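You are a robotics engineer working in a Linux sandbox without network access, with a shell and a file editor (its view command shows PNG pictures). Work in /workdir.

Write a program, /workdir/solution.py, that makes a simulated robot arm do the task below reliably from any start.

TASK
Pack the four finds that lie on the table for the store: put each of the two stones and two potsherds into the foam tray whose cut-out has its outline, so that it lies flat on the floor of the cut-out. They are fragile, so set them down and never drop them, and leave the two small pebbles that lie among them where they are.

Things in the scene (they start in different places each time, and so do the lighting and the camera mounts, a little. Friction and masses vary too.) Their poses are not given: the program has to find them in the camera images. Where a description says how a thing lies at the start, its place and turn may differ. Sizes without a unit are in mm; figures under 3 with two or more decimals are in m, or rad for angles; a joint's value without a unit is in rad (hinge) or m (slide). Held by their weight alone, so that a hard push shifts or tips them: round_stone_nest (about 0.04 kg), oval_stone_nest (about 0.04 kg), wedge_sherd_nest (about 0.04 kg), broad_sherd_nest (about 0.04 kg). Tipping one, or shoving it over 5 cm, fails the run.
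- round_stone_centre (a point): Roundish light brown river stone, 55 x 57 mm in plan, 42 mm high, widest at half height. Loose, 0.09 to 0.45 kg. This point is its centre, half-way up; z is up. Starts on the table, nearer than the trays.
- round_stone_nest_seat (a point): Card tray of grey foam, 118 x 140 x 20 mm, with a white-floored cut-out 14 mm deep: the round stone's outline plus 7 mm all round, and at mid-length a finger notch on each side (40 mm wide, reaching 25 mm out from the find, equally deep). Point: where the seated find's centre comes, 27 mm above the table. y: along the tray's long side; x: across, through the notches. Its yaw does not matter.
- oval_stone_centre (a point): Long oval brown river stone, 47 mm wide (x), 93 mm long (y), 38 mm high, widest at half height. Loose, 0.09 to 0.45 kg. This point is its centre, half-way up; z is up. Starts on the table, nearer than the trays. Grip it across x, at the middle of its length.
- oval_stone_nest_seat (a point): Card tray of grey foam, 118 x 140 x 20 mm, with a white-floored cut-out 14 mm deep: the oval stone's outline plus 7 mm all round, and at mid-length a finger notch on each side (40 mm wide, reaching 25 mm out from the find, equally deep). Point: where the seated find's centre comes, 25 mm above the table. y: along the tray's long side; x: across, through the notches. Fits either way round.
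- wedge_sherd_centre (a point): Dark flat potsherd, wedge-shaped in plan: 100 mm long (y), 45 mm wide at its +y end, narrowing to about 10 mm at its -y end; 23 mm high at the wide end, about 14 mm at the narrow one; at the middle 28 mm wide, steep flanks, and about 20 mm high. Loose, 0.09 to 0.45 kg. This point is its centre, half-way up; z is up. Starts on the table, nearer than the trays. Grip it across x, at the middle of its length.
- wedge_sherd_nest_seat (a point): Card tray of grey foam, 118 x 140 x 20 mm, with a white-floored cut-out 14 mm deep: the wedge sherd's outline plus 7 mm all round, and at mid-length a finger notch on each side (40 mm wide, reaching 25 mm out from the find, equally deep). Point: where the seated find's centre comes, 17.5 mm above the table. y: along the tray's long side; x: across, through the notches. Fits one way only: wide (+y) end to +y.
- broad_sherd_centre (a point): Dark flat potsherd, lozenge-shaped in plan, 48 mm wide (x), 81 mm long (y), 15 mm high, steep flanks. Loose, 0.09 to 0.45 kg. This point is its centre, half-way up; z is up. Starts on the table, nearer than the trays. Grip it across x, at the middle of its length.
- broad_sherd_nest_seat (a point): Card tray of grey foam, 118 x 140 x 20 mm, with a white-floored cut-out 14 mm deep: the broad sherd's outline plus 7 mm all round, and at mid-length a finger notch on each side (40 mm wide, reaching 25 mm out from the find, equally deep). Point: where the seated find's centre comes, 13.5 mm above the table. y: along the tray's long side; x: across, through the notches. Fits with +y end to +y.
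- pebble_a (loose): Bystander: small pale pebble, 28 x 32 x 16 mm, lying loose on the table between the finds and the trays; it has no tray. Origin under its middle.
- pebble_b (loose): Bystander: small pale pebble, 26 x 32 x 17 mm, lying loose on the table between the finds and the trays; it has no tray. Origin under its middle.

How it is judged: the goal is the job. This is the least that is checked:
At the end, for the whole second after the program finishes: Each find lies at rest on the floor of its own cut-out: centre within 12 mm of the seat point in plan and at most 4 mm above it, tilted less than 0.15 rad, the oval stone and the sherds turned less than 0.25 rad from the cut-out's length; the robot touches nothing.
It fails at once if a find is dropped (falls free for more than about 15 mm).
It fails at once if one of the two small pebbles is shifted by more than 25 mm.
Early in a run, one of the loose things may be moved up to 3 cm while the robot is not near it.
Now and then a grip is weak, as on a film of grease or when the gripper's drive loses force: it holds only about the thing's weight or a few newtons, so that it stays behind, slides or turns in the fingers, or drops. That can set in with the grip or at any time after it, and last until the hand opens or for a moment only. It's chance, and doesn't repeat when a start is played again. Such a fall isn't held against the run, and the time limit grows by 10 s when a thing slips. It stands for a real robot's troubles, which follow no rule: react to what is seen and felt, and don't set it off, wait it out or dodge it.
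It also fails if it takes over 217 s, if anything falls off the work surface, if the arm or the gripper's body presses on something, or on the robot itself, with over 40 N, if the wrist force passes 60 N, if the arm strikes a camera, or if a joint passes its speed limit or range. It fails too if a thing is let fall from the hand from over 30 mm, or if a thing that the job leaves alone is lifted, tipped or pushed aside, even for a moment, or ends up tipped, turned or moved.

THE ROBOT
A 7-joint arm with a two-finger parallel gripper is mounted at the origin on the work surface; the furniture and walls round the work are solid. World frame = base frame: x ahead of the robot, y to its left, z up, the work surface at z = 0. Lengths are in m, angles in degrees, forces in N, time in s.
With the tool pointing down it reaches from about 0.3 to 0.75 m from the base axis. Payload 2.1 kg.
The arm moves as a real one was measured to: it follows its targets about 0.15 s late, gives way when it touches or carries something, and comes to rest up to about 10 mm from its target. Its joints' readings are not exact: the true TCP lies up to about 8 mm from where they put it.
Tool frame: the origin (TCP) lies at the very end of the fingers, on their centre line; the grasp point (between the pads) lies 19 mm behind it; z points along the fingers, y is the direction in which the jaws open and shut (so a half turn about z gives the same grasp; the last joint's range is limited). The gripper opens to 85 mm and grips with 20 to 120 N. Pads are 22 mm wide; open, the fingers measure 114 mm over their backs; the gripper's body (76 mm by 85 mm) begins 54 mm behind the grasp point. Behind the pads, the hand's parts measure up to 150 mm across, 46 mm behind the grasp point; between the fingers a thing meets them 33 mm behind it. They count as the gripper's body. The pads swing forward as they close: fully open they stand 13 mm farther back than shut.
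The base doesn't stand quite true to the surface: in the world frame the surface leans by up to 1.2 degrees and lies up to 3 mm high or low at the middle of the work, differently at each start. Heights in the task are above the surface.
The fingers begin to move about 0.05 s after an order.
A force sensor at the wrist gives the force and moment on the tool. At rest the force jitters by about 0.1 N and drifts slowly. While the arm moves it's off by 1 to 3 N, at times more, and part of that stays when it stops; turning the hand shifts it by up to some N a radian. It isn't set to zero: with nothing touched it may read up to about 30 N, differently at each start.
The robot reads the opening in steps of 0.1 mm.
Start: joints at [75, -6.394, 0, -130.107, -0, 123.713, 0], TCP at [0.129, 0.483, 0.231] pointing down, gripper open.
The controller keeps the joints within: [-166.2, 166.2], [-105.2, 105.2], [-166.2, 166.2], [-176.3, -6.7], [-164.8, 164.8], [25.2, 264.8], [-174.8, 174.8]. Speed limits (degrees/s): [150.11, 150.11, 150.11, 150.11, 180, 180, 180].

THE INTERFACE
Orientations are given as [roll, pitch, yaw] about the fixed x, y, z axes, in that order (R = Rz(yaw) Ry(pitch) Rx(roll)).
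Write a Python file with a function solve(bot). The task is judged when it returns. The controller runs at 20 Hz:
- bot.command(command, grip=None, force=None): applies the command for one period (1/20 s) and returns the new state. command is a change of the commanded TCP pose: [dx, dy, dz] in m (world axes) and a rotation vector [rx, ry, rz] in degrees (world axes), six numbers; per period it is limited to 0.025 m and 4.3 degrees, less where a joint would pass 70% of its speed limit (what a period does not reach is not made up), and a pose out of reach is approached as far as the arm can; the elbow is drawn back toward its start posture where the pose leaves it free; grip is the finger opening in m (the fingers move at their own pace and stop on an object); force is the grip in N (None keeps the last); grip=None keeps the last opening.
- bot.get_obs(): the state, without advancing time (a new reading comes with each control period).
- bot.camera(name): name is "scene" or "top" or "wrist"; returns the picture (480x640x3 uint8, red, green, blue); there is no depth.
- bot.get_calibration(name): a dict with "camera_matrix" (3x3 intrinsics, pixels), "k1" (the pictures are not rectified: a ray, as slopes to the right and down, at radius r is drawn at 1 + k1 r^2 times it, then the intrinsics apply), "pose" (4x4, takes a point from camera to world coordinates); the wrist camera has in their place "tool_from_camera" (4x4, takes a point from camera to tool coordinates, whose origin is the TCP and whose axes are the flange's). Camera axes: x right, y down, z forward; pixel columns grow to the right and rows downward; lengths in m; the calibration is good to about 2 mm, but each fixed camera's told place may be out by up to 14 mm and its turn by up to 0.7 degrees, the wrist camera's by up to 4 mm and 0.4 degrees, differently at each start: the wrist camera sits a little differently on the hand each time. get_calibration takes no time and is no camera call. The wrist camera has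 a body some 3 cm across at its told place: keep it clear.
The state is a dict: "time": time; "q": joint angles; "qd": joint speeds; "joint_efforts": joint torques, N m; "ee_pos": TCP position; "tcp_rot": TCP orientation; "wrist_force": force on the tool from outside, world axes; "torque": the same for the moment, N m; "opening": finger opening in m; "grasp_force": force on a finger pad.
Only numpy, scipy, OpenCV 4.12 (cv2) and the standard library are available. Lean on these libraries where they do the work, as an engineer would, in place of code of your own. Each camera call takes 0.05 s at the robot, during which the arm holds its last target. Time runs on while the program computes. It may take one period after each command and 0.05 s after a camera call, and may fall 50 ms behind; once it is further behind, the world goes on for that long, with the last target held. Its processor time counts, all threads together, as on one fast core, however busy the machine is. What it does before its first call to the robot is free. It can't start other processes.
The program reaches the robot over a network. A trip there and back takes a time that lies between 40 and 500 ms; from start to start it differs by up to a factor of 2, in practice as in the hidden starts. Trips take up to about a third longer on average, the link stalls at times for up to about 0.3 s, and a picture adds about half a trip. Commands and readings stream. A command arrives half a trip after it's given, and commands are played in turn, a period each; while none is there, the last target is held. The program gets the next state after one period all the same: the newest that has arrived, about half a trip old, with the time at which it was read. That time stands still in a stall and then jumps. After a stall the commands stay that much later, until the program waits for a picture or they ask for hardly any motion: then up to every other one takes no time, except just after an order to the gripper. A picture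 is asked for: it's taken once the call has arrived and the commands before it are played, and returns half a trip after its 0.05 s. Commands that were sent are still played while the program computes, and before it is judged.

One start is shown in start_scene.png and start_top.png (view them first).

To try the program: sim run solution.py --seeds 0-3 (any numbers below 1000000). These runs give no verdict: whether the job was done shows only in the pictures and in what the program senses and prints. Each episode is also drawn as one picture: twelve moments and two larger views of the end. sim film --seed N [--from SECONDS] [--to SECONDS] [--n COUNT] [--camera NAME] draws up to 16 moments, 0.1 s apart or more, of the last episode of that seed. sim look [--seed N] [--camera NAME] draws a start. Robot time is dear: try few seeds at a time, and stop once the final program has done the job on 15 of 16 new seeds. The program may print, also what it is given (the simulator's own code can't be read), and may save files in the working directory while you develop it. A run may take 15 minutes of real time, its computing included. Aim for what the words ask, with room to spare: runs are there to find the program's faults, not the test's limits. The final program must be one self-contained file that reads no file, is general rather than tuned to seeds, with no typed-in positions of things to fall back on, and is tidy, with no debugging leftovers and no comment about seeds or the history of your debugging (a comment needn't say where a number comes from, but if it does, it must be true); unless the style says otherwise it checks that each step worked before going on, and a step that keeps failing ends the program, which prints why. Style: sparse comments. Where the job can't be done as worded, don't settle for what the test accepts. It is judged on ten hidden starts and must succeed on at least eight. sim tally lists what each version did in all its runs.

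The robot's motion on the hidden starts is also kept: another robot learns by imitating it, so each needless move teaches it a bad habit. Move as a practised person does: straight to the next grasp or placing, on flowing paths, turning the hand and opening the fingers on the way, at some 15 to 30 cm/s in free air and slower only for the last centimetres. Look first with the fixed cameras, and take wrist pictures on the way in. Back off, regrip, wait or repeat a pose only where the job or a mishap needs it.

View /workdir/start_scene.png

View /workdir/start_top.png

```bash
cd /workdir; ls -la; sim --help; sim run --help; sim look --help; sim film --help; nproc; python3 -V
```

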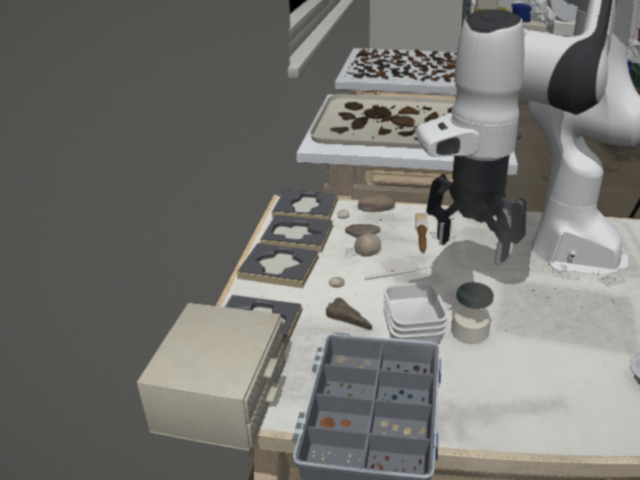

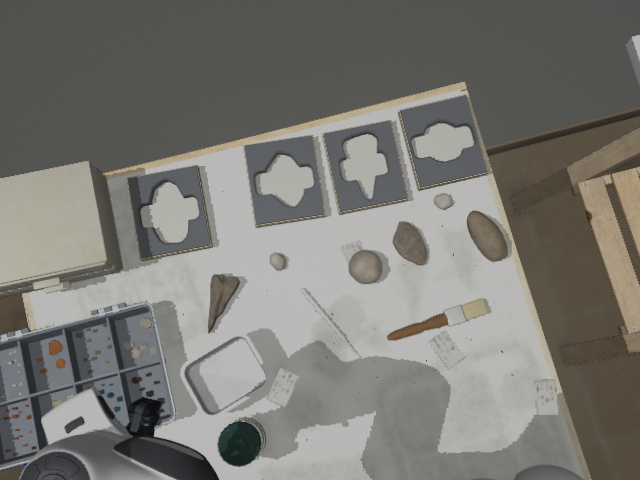

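```text
total 756
drwxr-xr-x  3 agent agent   4096 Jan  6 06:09 .
drwxr-xr-x 23 root  root    4096 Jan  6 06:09 ..
drwxr-xr-x  2 agent agent   4096 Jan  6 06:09 pics
-rw-r--r--  1 agent agent 368665 Jan  1  1970 start_scene.png
-rw-r--r--  1 agent agent 385926 Jan  1  1970 start_top.png
usage: sim [-h] {run,look,film,tally} ...

positional arguments:
  {run,look,film,tally}

options:
  -h, --help            show this help message and exit
usage: sim run [-h] [--seeds SEEDS] [--film] program

positional arguments:
  program

options:
  -h, --help     show this help message and exit
  --seeds SEEDS
  --film
usage: sim look [-h] [--seed SEED] [--camera CAMERA]

options:
  -h, --help       show this help message and exit
  --seed SEED
  --camera CAMERA
usage: sim film [-h] [--seed SEED] [--from START] [--to STOP] [--n N]
                [--camera CAMERA]

options:
  -h, --help       show this help message and exit
  --seed SEED
  --from START
  --to STOP
  --n N
  --camera CAMERA
4
Python 3.13.15
```

```bash
cd /workdir; for s in 1 2 3 4 5 6; do sim look --seed $s --camera top; done; sim look --seed 1 --camera wrist; sim look --seed 1; ls pics; python3 -c "import matplotlib"; python3 -c "import scipy;print(scipy.__version__)"
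```

```text
picture: /workdir/pics/look_1.png
picture: /workdir/pics/look_2.png
picture: /workdir/pics/look_3.png
picture: /workdir/pics/look_4.png
picture: /workdir/pics/look_5.png
picture: /workdir/pics/look_6.png
picture: /workdir/pics/look_7.png
picture: /workdir/pics/look_8.png
look_1.png
look_2.png
look_3.png
look_4.png
look_5.png
look_6.png
look_7.png
look_8.png
1.16.1
Traceback (most recent call last):
  File "<string>", line 1, in <module>
    import matplotlib
ModuleNotFoundError: No module named 'matplotlib'
```

```bash
cd /workdir; python3 -c "
import cv2,numpy as np
im=[cv2.imread(f'pics/look_{i}.png') for i in range(1,9)]
print([i.shape for i in im])
im=[cv2.resize(i,(640,480)) for i in im]
cv2.imwrite('m.png',np.vstack([np.hstack(im[i:i+2]) for i in range(0,8,2)]))"
```

View /workdir/m.png

```text
[(480, 640, 3), (480, 640, 3), (480, 640, 3), (480, 640, 3), (480, 640, 3), (480, 640, 3), (480, 640, 3), (480, 640, 3)]
```

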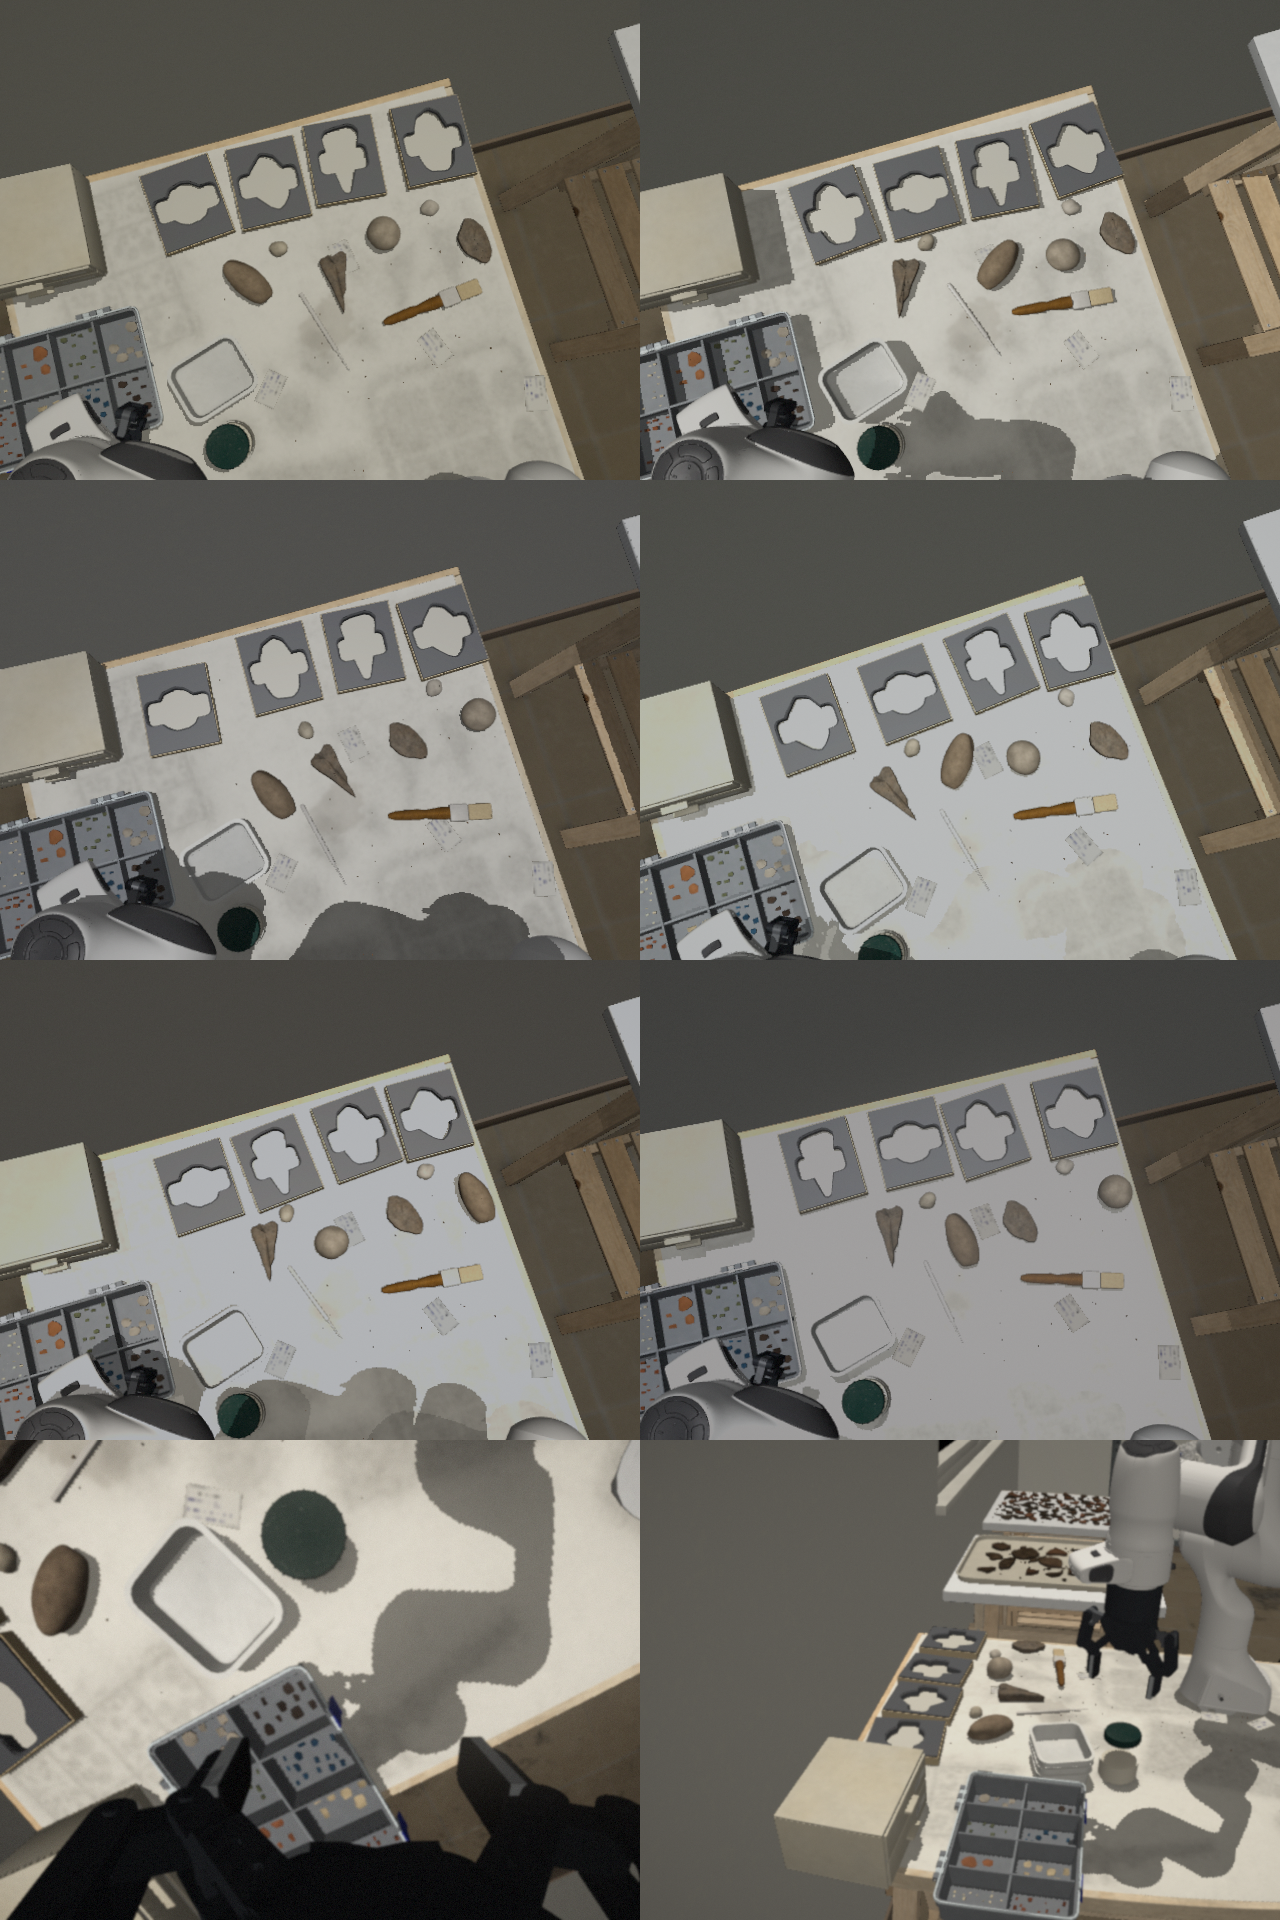

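```bash
cd /workdir; mkdir -p d; cat > p0.py <<'E'
import numpy as np, pickle, cv2, time
def solve(bot):
    np.set_printoptions(precision=4,suppress=True)
    o=bot.get_obs(); print(o)
    D={}
    for n in ['top','scene','wrist']:
        c=bot.get_calibration(n); print(n,c)
        D[n]=(bot.camera(n),c); print(bot.get_obs()['time'])
    D['obs']=o
    pickle.dump(D,open('d/p0_%d.pkl'%int(time.time()*10),'wb'))
E
sim run p0.py --seeds 0-1; ls d
```

```text
seed 0: ran (3.11 s)
  peaks (forces smoothed over 0.04 s; joint_speed as a share of its limit): {'wrist_N': 0.04, 'joint_speed': 0.0}
  printed:
    {'time': 0.0, 'q': array([  74.9988,   -6.4393,    0.0027, -130.164 ,    0.    ,  123.703 ,
              0.0026]), 'qd': array([-0.0939, -0.0606, -0.0945, -0.0161,  0.0415,  0.1379,  0.0185]), 'joint_efforts': array([ -0.1074, -27.    ,  -0.1862,  22.8377,   0.6545,   2.4051,
            -0.0114]), 'ee_pos': array([0.1293, 0.4826, 0.2312]), 'tcp_rot': array([179.9997,   0.0217,  74.9988]), 'wrist_force': array([  3.7639,   7.3184, -12.2638]), 'torque': array([ 0.1906, -0.2379, -0.0855]), 'grasp_force': 0.0, 'opening': 0.085386}
    top {'camera_matrix': array([[819.5925,   0.    , 322.9787],
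           [  0.    , 819.5925, 233.712 ],
           [  0.    ,   0.    ,   1.    ]]), 'k1': 0.13260503516489894, 'pose': array([[-0.0104, -0.9804,  0.1967,  0.2201],
           [-0.9999,  0.0123,  0.0085,  0.2382],
           [-0.0107, -0.1966, -0.9804,  1.3441],
           [ 0.    ,  0.    ,  0.    ,  1.    ]])}
    0.4167
    scene {'camera_matrix': array([[636.3745,   0.    , 322.165 ],
           [  0.    , 636.3745, 238.4146],
           [  0.    ,   0.    ,   1.    ]]), 'k1': -0.228709283031511, 'pose': array([[-0.9201, -0.177 ,  0.3494, -0.0197],
           [-0.391 ,  0.47  , -0.7913,  1.2465],
           [-0.0242, -0.8647, -0.5017,  0.6972],
           [ 0.    ,  0.    ,  0.    ,  1.    ]])}
    1.0167
    wrist {'camera_matrix': array([[350.5971,   0.    , 327.0399],
           [  0.    , 350.5971, 236.6271],
           [  0.    ,   0.    ,   1.    ]]), 'k1': -0.0496642914614983, 'tool_from_camera': array([[-0.0008,  0.9621,  0.2726, -0.0695],
           [-1.    , -0.0007, -0.0005,  0.0147],
           [-0.0003, -0.2726,  0.9621, -0.1438],
           [ 0.    ,  0.    ,  0.    ,  1.    ]])}
    1.625
seed 1: ran (2.91 s)
  peaks (forces smoothed over 0.04 s; joint_speed as a share of its limit): {'wrist_N': 0.03, 'joint_speed': 0.0}
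  printed:
    {'time': 0.0, 'q': array([  75.0005,   -6.4372,    0.0003, -130.165 ,    0.0005,  123.7072,
             -0.0007]), 'qd': array([-0.0797, -0.0109,  0.0994,  0.0868,  0.0625,  0.0796,  0.0433]), 'joint_efforts': array([ -0.4494, -26.5664,  -0.558 ,  23.0005,   0.6739,   2.4456,
            -0.0122]), 'ee_pos': array([0.1293, 0.4826, 0.2312]), 'tcp_rot': array([-179.9996,    0.0207,   75.0012]), 'wrist_force': array([ 1.1131, -6.9168, -3.1608]), 'torque': array([-0.0785,  0.0123, -0.072 ]), 'grasp_force': 0.0, 'opening': 0.085386}
    top {'camera_matrix': array([[819.5925,   0.    , 322.9787],
           [  0.    , 819.5925, 233.712 ],
           [  0.    ,   0.    ,   1.    ]]), 'k1': 0.13260503516489894, 'pose': array([[-0.0188, -0.9874,  0.1573,  0.2316],
           [-0.9998,  0.0186, -0.0026,  0.247 ],
           [-0.0004, -0.1573, -0.9875,  1.3343],
           [ 0.    ,  0.    ,  0.    ,  1.    ]])}
    0.375
    scene {'camera_matrix': array([[636.3745,   0.    , 322.165 ],
           [  0.    , 636.3745, 238.4146],
           [  0.    ,   0.    ,   1.    ]]), 'k1': -0.228709283031511, 'pose': array([[-0.9025, -0.2222,  0.369 ,  0.011 ],
           [-0.4306,  0.4474, -0.7838,  1.2756],
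           [ 0.0091, -0.8663, -0.4995,  0.6844],
           [ 0.    ,  0.    ,  0.    ,  1.    ]])}
    0.9167
    wrist {'camera_matrix': array([[350.5971,   0.    , 327.0399],
           [  0.    , 350.5971, 236.6271],
           [  0.    ,   0.    ,   1.    ]]), 'k1': -0.0496642914614983, 'tool_from_camera': array([[-0.0008,  0.9621,  0.2726, -0.0695],
           [-1.    , -0.0007, -0.0005,  0.0146],
           [-0.0003, -0.2726,  0.9621, -0.1438],
           [ 0.    ,  0.    ,  0.    ,  1.    ]])}
    1.45
2 run
p0_17992159133.pkl
p0_17992159188.pkl
```

```bash
cd /workdir; cat > t1.py <<'E'
import numpy as np,cv2,pickle,glob
def proj(P,c,T):
    p=(P-T[:3,3])@T[:3,:3]; s=p[...,:2]/p[...,2:]; s=s*(1+c['k1']*(s**2).sum(-1,keepdims=True)); K=c['camera_matrix']
    return s*K[0,0]+K[:2,2]
out=[]
for f in sorted(glob.glob('d/p0*')):
    D=pickle.load(open(f,'rb')); im,c=D['top']
    X,Y=np.meshgrid(np.arange(.85,.1,-.001),np.arange(.65,-.3,-.001),indexing='ij')
    uv=proj(np.stack([X,Y,0*X+.01],-1),c,c['pose']).astype('f4')
    r=cv2.remap(im[...,::-1],uv[...,0],uv[...,1],cv2.INTER_CUBIC)
    for x in np.arange(.8,.1,-.1): cv2.putText(r,'%.1f'%x,(0,int((.85-x)*1000)),0,.5,(0,0,255)); cv2.line(r,(0,int((.85-x)*1000)),(950,int((.85-x)*1000)),(0,0,255))
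    for y in np.arange(.6,-.3,-.1): cv2.putText(r,'%.1f'%y,(int((.65-y)*1000),15),0,.5,(0,0,255)); cv2.line(r,(int((.65-y)*1000),0),(int((.65-y)*1000),750),(0,0,255))
    out.append(r)
cv2.imwrite('m.png',np.vstack(out))
E
python3 t1.py
```

View /workdir/m.png

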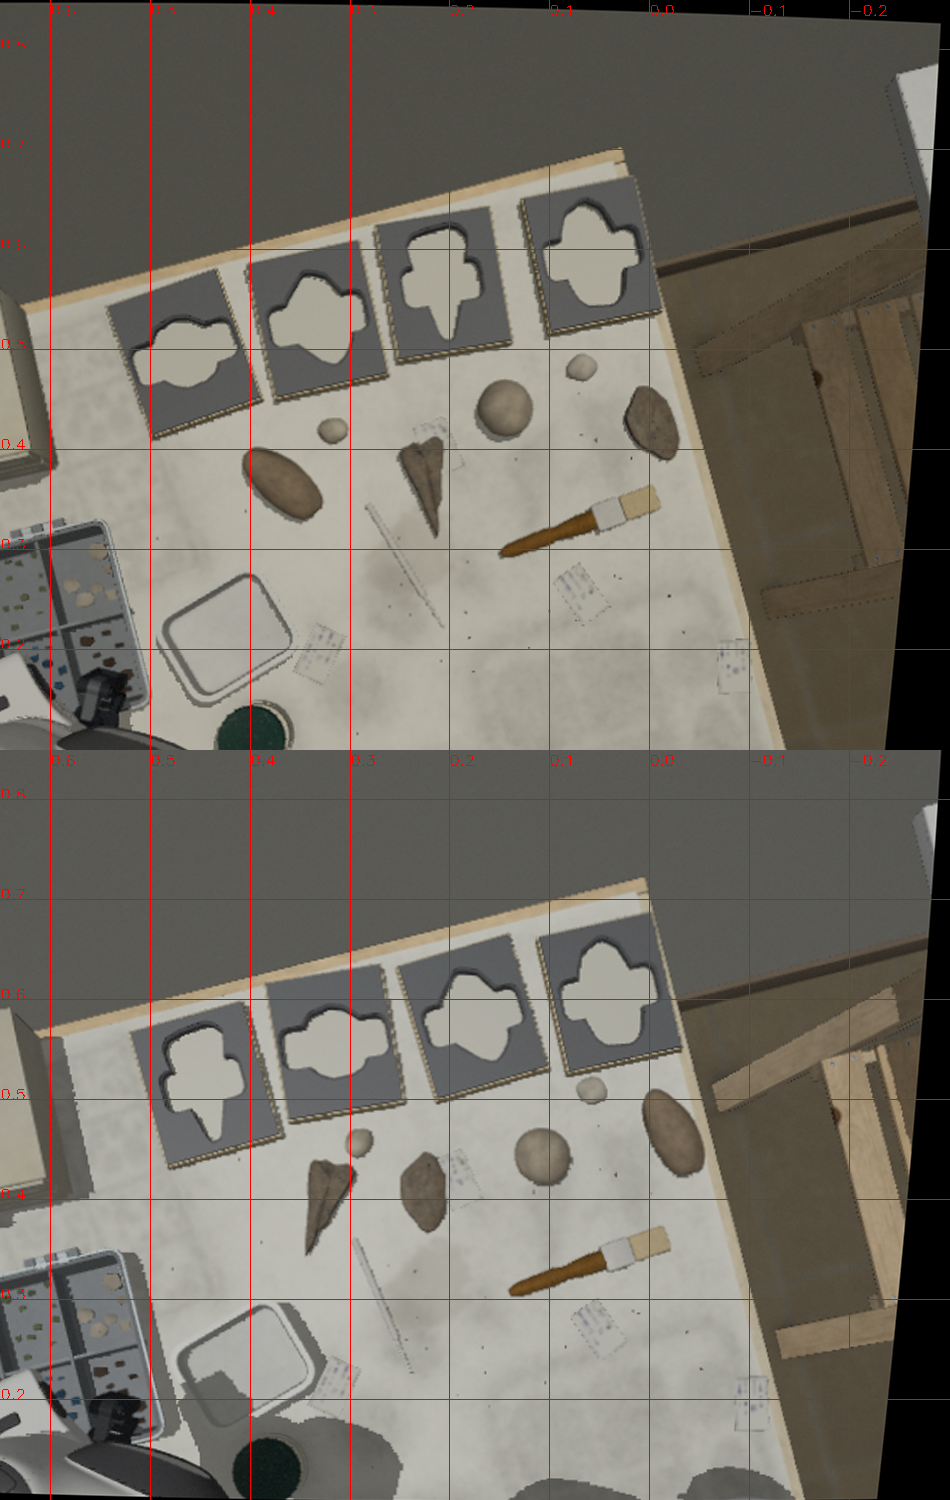

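```bash
cd /workdir; cat > p1.py <<'E'
import numpy as np, pickle, cv2, time
from scipy.spatial.transform import Rotation as Rot
def solve(bot):
    o=bot.get_obs()
    D={'cal':{n:bot.get_calibration(n) for n in ['top','scene','wrist']},'top':bot.camera('top'),'shots':[],'log':[]}
    cur=np.r_[o['ee_pos'],o['tcp_rot'][2]]
    def step(p,grip=None):
        nonlocal cur
        d=p-cur; o=bot.command([*d[:3],0,0,d[3]],grip=grip); cur=p.copy(); D['log'].append((cur.copy(),o)); return o
    def go(*p,grip=None):
        p=np.array(p,float); a=cur.copy()
        n=int(max(np.linalg.norm((p-a)[:3])/.15,abs(p[3]-a[3])/40,.5)*20)
        for i in range(1,n+1):
            s=i/n; step(a+(p-a)*(10*s**3-15*s**4+6*s**5),grip)
    def shot():
        for i in range(8): step(cur)
        im=bot.camera('wrist'); D['shots'].append((im,bot.get_obs(),cur.copy()))
    u=np.array([np.cos(.26),np.sin(.26)]); v=np.array([-u[1],u[0]])
    P=lambda a,b:a*u+b*v
    for b in [.26,.13,0,-.13]:
        go(*P(.47,b),.11,15); shot()
    for b in [-.11,.02,.15,.28]:
        go(*P(.63,b),.12,15); shot()
    for b in [.28,.15,.02,-.11]:
        go(*P(.55,b),.09,15); shot()
    for b in [-.06,.06,.18]:
        go(*P(.45,b),.09,-60); shot()
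    for b in [.18,.06,-.06]:
        go(*P(.42,b),.1,15); shot()
    go(.3,0.03,.1,15)
    go(.24,0.03,.1,15) if 0 else None
    go(*P(.37,.12),.06,15)
    for g in [.085,.06,.04,.02,0]:
        for i in range(10): step(cur,g)
        shot()
    pickle.dump(D,open('d/p1_%d.pkl'%int(time.time()*10),'wb'))
E
sim run p1.py --seeds 1; ls d; python3 -c "
import cv2,numpy as np,pickle,glob
D=pickle.load(open(glob.glob('d/p1*')[0],'rb'))
im=[s[0][...,::-1] for s in D['shots']]
for s in D['shots']: print(s[2].round(3),((s[1]['ee_pos']-s[2][:3])*1e3).round(1),s[1]['tcp_rot'].round(2),s[1]['wrist_force'].round(1),s[1]['opening'])
im+=[im[0]*0]
cv2.imwrite('m.png',np.vstack([np.hstack(im[i:i+3]) for i in range(0,12,3)]))
cv2.imwrite('m2.png',np.vstack([np.hstack(im[i:i+3]) for i in range(12,24,3)]))"
```

View /workdir/m.png

View /workdir/m2.png

```text
seed 1: ran (46.1 s, 0.09 s of it while the program computed)
  peaks (forces smoothed over 0.04 s; joint_speed as a share of its limit): {'wrist_N': 2.33, 'joint_speed': 0.44}
seed 1 drawn, picture: /workdir/pics/film_3_1.png
1 run
p0_17992159133.pkl
p0_17992159188.pkl
p1_17992161212.pkl
[ 0.387  0.372  0.11  15.   ] [-3.3 -6.1  1.2] [179.19   0.58  16.05] [-0.4 -7.  -3.1] 0.085386
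[ 0.421  0.246  0.11  15.   ] [-1.7  0.9 -2.5] [179.97   1.5   14.1 ] [-0.2 -7.1 -3. ] 0.085386
[ 0.454  0.121  0.11  15.   ] [-0.8  1.5 -3.2] [-179.73    1.5    14.08] [-0.3 -7.1 -3.2] 0.085386
[ 4.88e-01 -5.00e-03  1.10e-01  1.50e+01] [-5.   1.1  1.4] [-179.86    0.39   14.43] [-0.5 -7.2 -3.1] 0.085386
[ 0.637  0.056  0.12  15.   ] [ 0.6 -1.4 -0.9] [179.22  -0.82  15.99] [-0.4 -7.1 -3.2] 0.085386
[ 0.604  0.181  0.12  15.   ] [ 5.4  4.8 -4.4] [-179.2    -0.45   15.56] [-0.3 -7.1 -3.1] 0.085386
[ 0.57   0.307  0.12  15.   ] [-1.9  1.9  0.4] [-178.99   -0.76   15.55] [-0.4 -7.2 -3.1] 0.085386
[ 0.537  0.433  0.12  15.   ] [-1.8  0.7  0.2] [-178.88   -0.47   15.52] [-0.5 -7.1 -3.2] 0.085386
[ 0.46   0.412  0.09  15.   ] [-1.4 -0.2 -2.3] [179.8    1.42  15.54] [-0.3 -6.9 -3.2] 0.085386
[ 0.493  0.286  0.09  15.   ] [ 1.7 -3.3 -3.1] [178.74   1.08  14.6 ] [-0.3 -7.3 -3.1] 0.085386
[ 0.526  0.161  0.09  15.   ] [ 1.  -2.6 -3.5] [178.98   1.37  14.71] [-0.3 -7.1 -3.1] 0.085386
[ 0.56   0.035  0.09  15.   ] [-4.5 -2.   0.6] [179.3    0.81  14.76] [-0.3 -7.  -3. ] 0.085386
[ 4.5e-01  5.8e-02  9.0e-02 -6.0e+01] [-1.1  1.2 -3.8] [178.69   1.16 -59.53] [-1.  -5.5 -3.1] 0.085386
[  0.419   0.174   0.09  -60.   ] [-3.6  1.9 -3.9] [178.59   0.98 -59.54] [-1.2 -5.5 -3.1] 0.085386
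[  0.389   0.29    0.09  -60.   ] [-3.5 -1.1  0.4] [179.89   0.7  -59.78] [-1.2 -5.3 -3.1] 0.085386
[ 0.36   0.282  0.1   15.   ] [ 3.3  2.7 -4.7] [-179.97    0.22   14.19] [-0.3 -7.  -3.1] 0.085386
[ 0.39   0.166  0.1   15.   ] [ 0.8  0.4 -3.3] [-179.94    1.03   14.09] [-0.4 -7.1 -3. ] 0.085386
[ 0.421  0.05   0.1   15.   ] [-2.2  2.1 -4.1] [-179.55    1.13   14.15] [-0.3 -7.1 -3. ] 0.085386
[ 0.327  0.211  0.06  15.   ] [-2.8 -3.9  0.1] [179.62   0.82  15.86] [-0.3 -7.1 -3. ] 0.08498700000000001
[ 0.327  0.211  0.06  15.   ] [-3.  -3.7  0.1] [179.71   0.84  15.79] [-0.3 -7.1 -3.1] 0.059983
[ 0.327  0.211  0.06  15.   ] [-3.1 -3.5  0.2] [179.77   0.86  15.75] [-0.4 -7.  -3. ] 0.040033
[ 0.327  0.211  0.06  15.   ] [-3.1 -3.3  0.2] [179.82   0.87  15.72] [-0.5 -7.1 -3. ] 0.019950000000000002
[ 0.327  0.211  0.06  15.   ] [-3.2 -3.2  0.2] [179.85   0.88  15.69] [-0.4 -7.1 -3. ] 0.0
```

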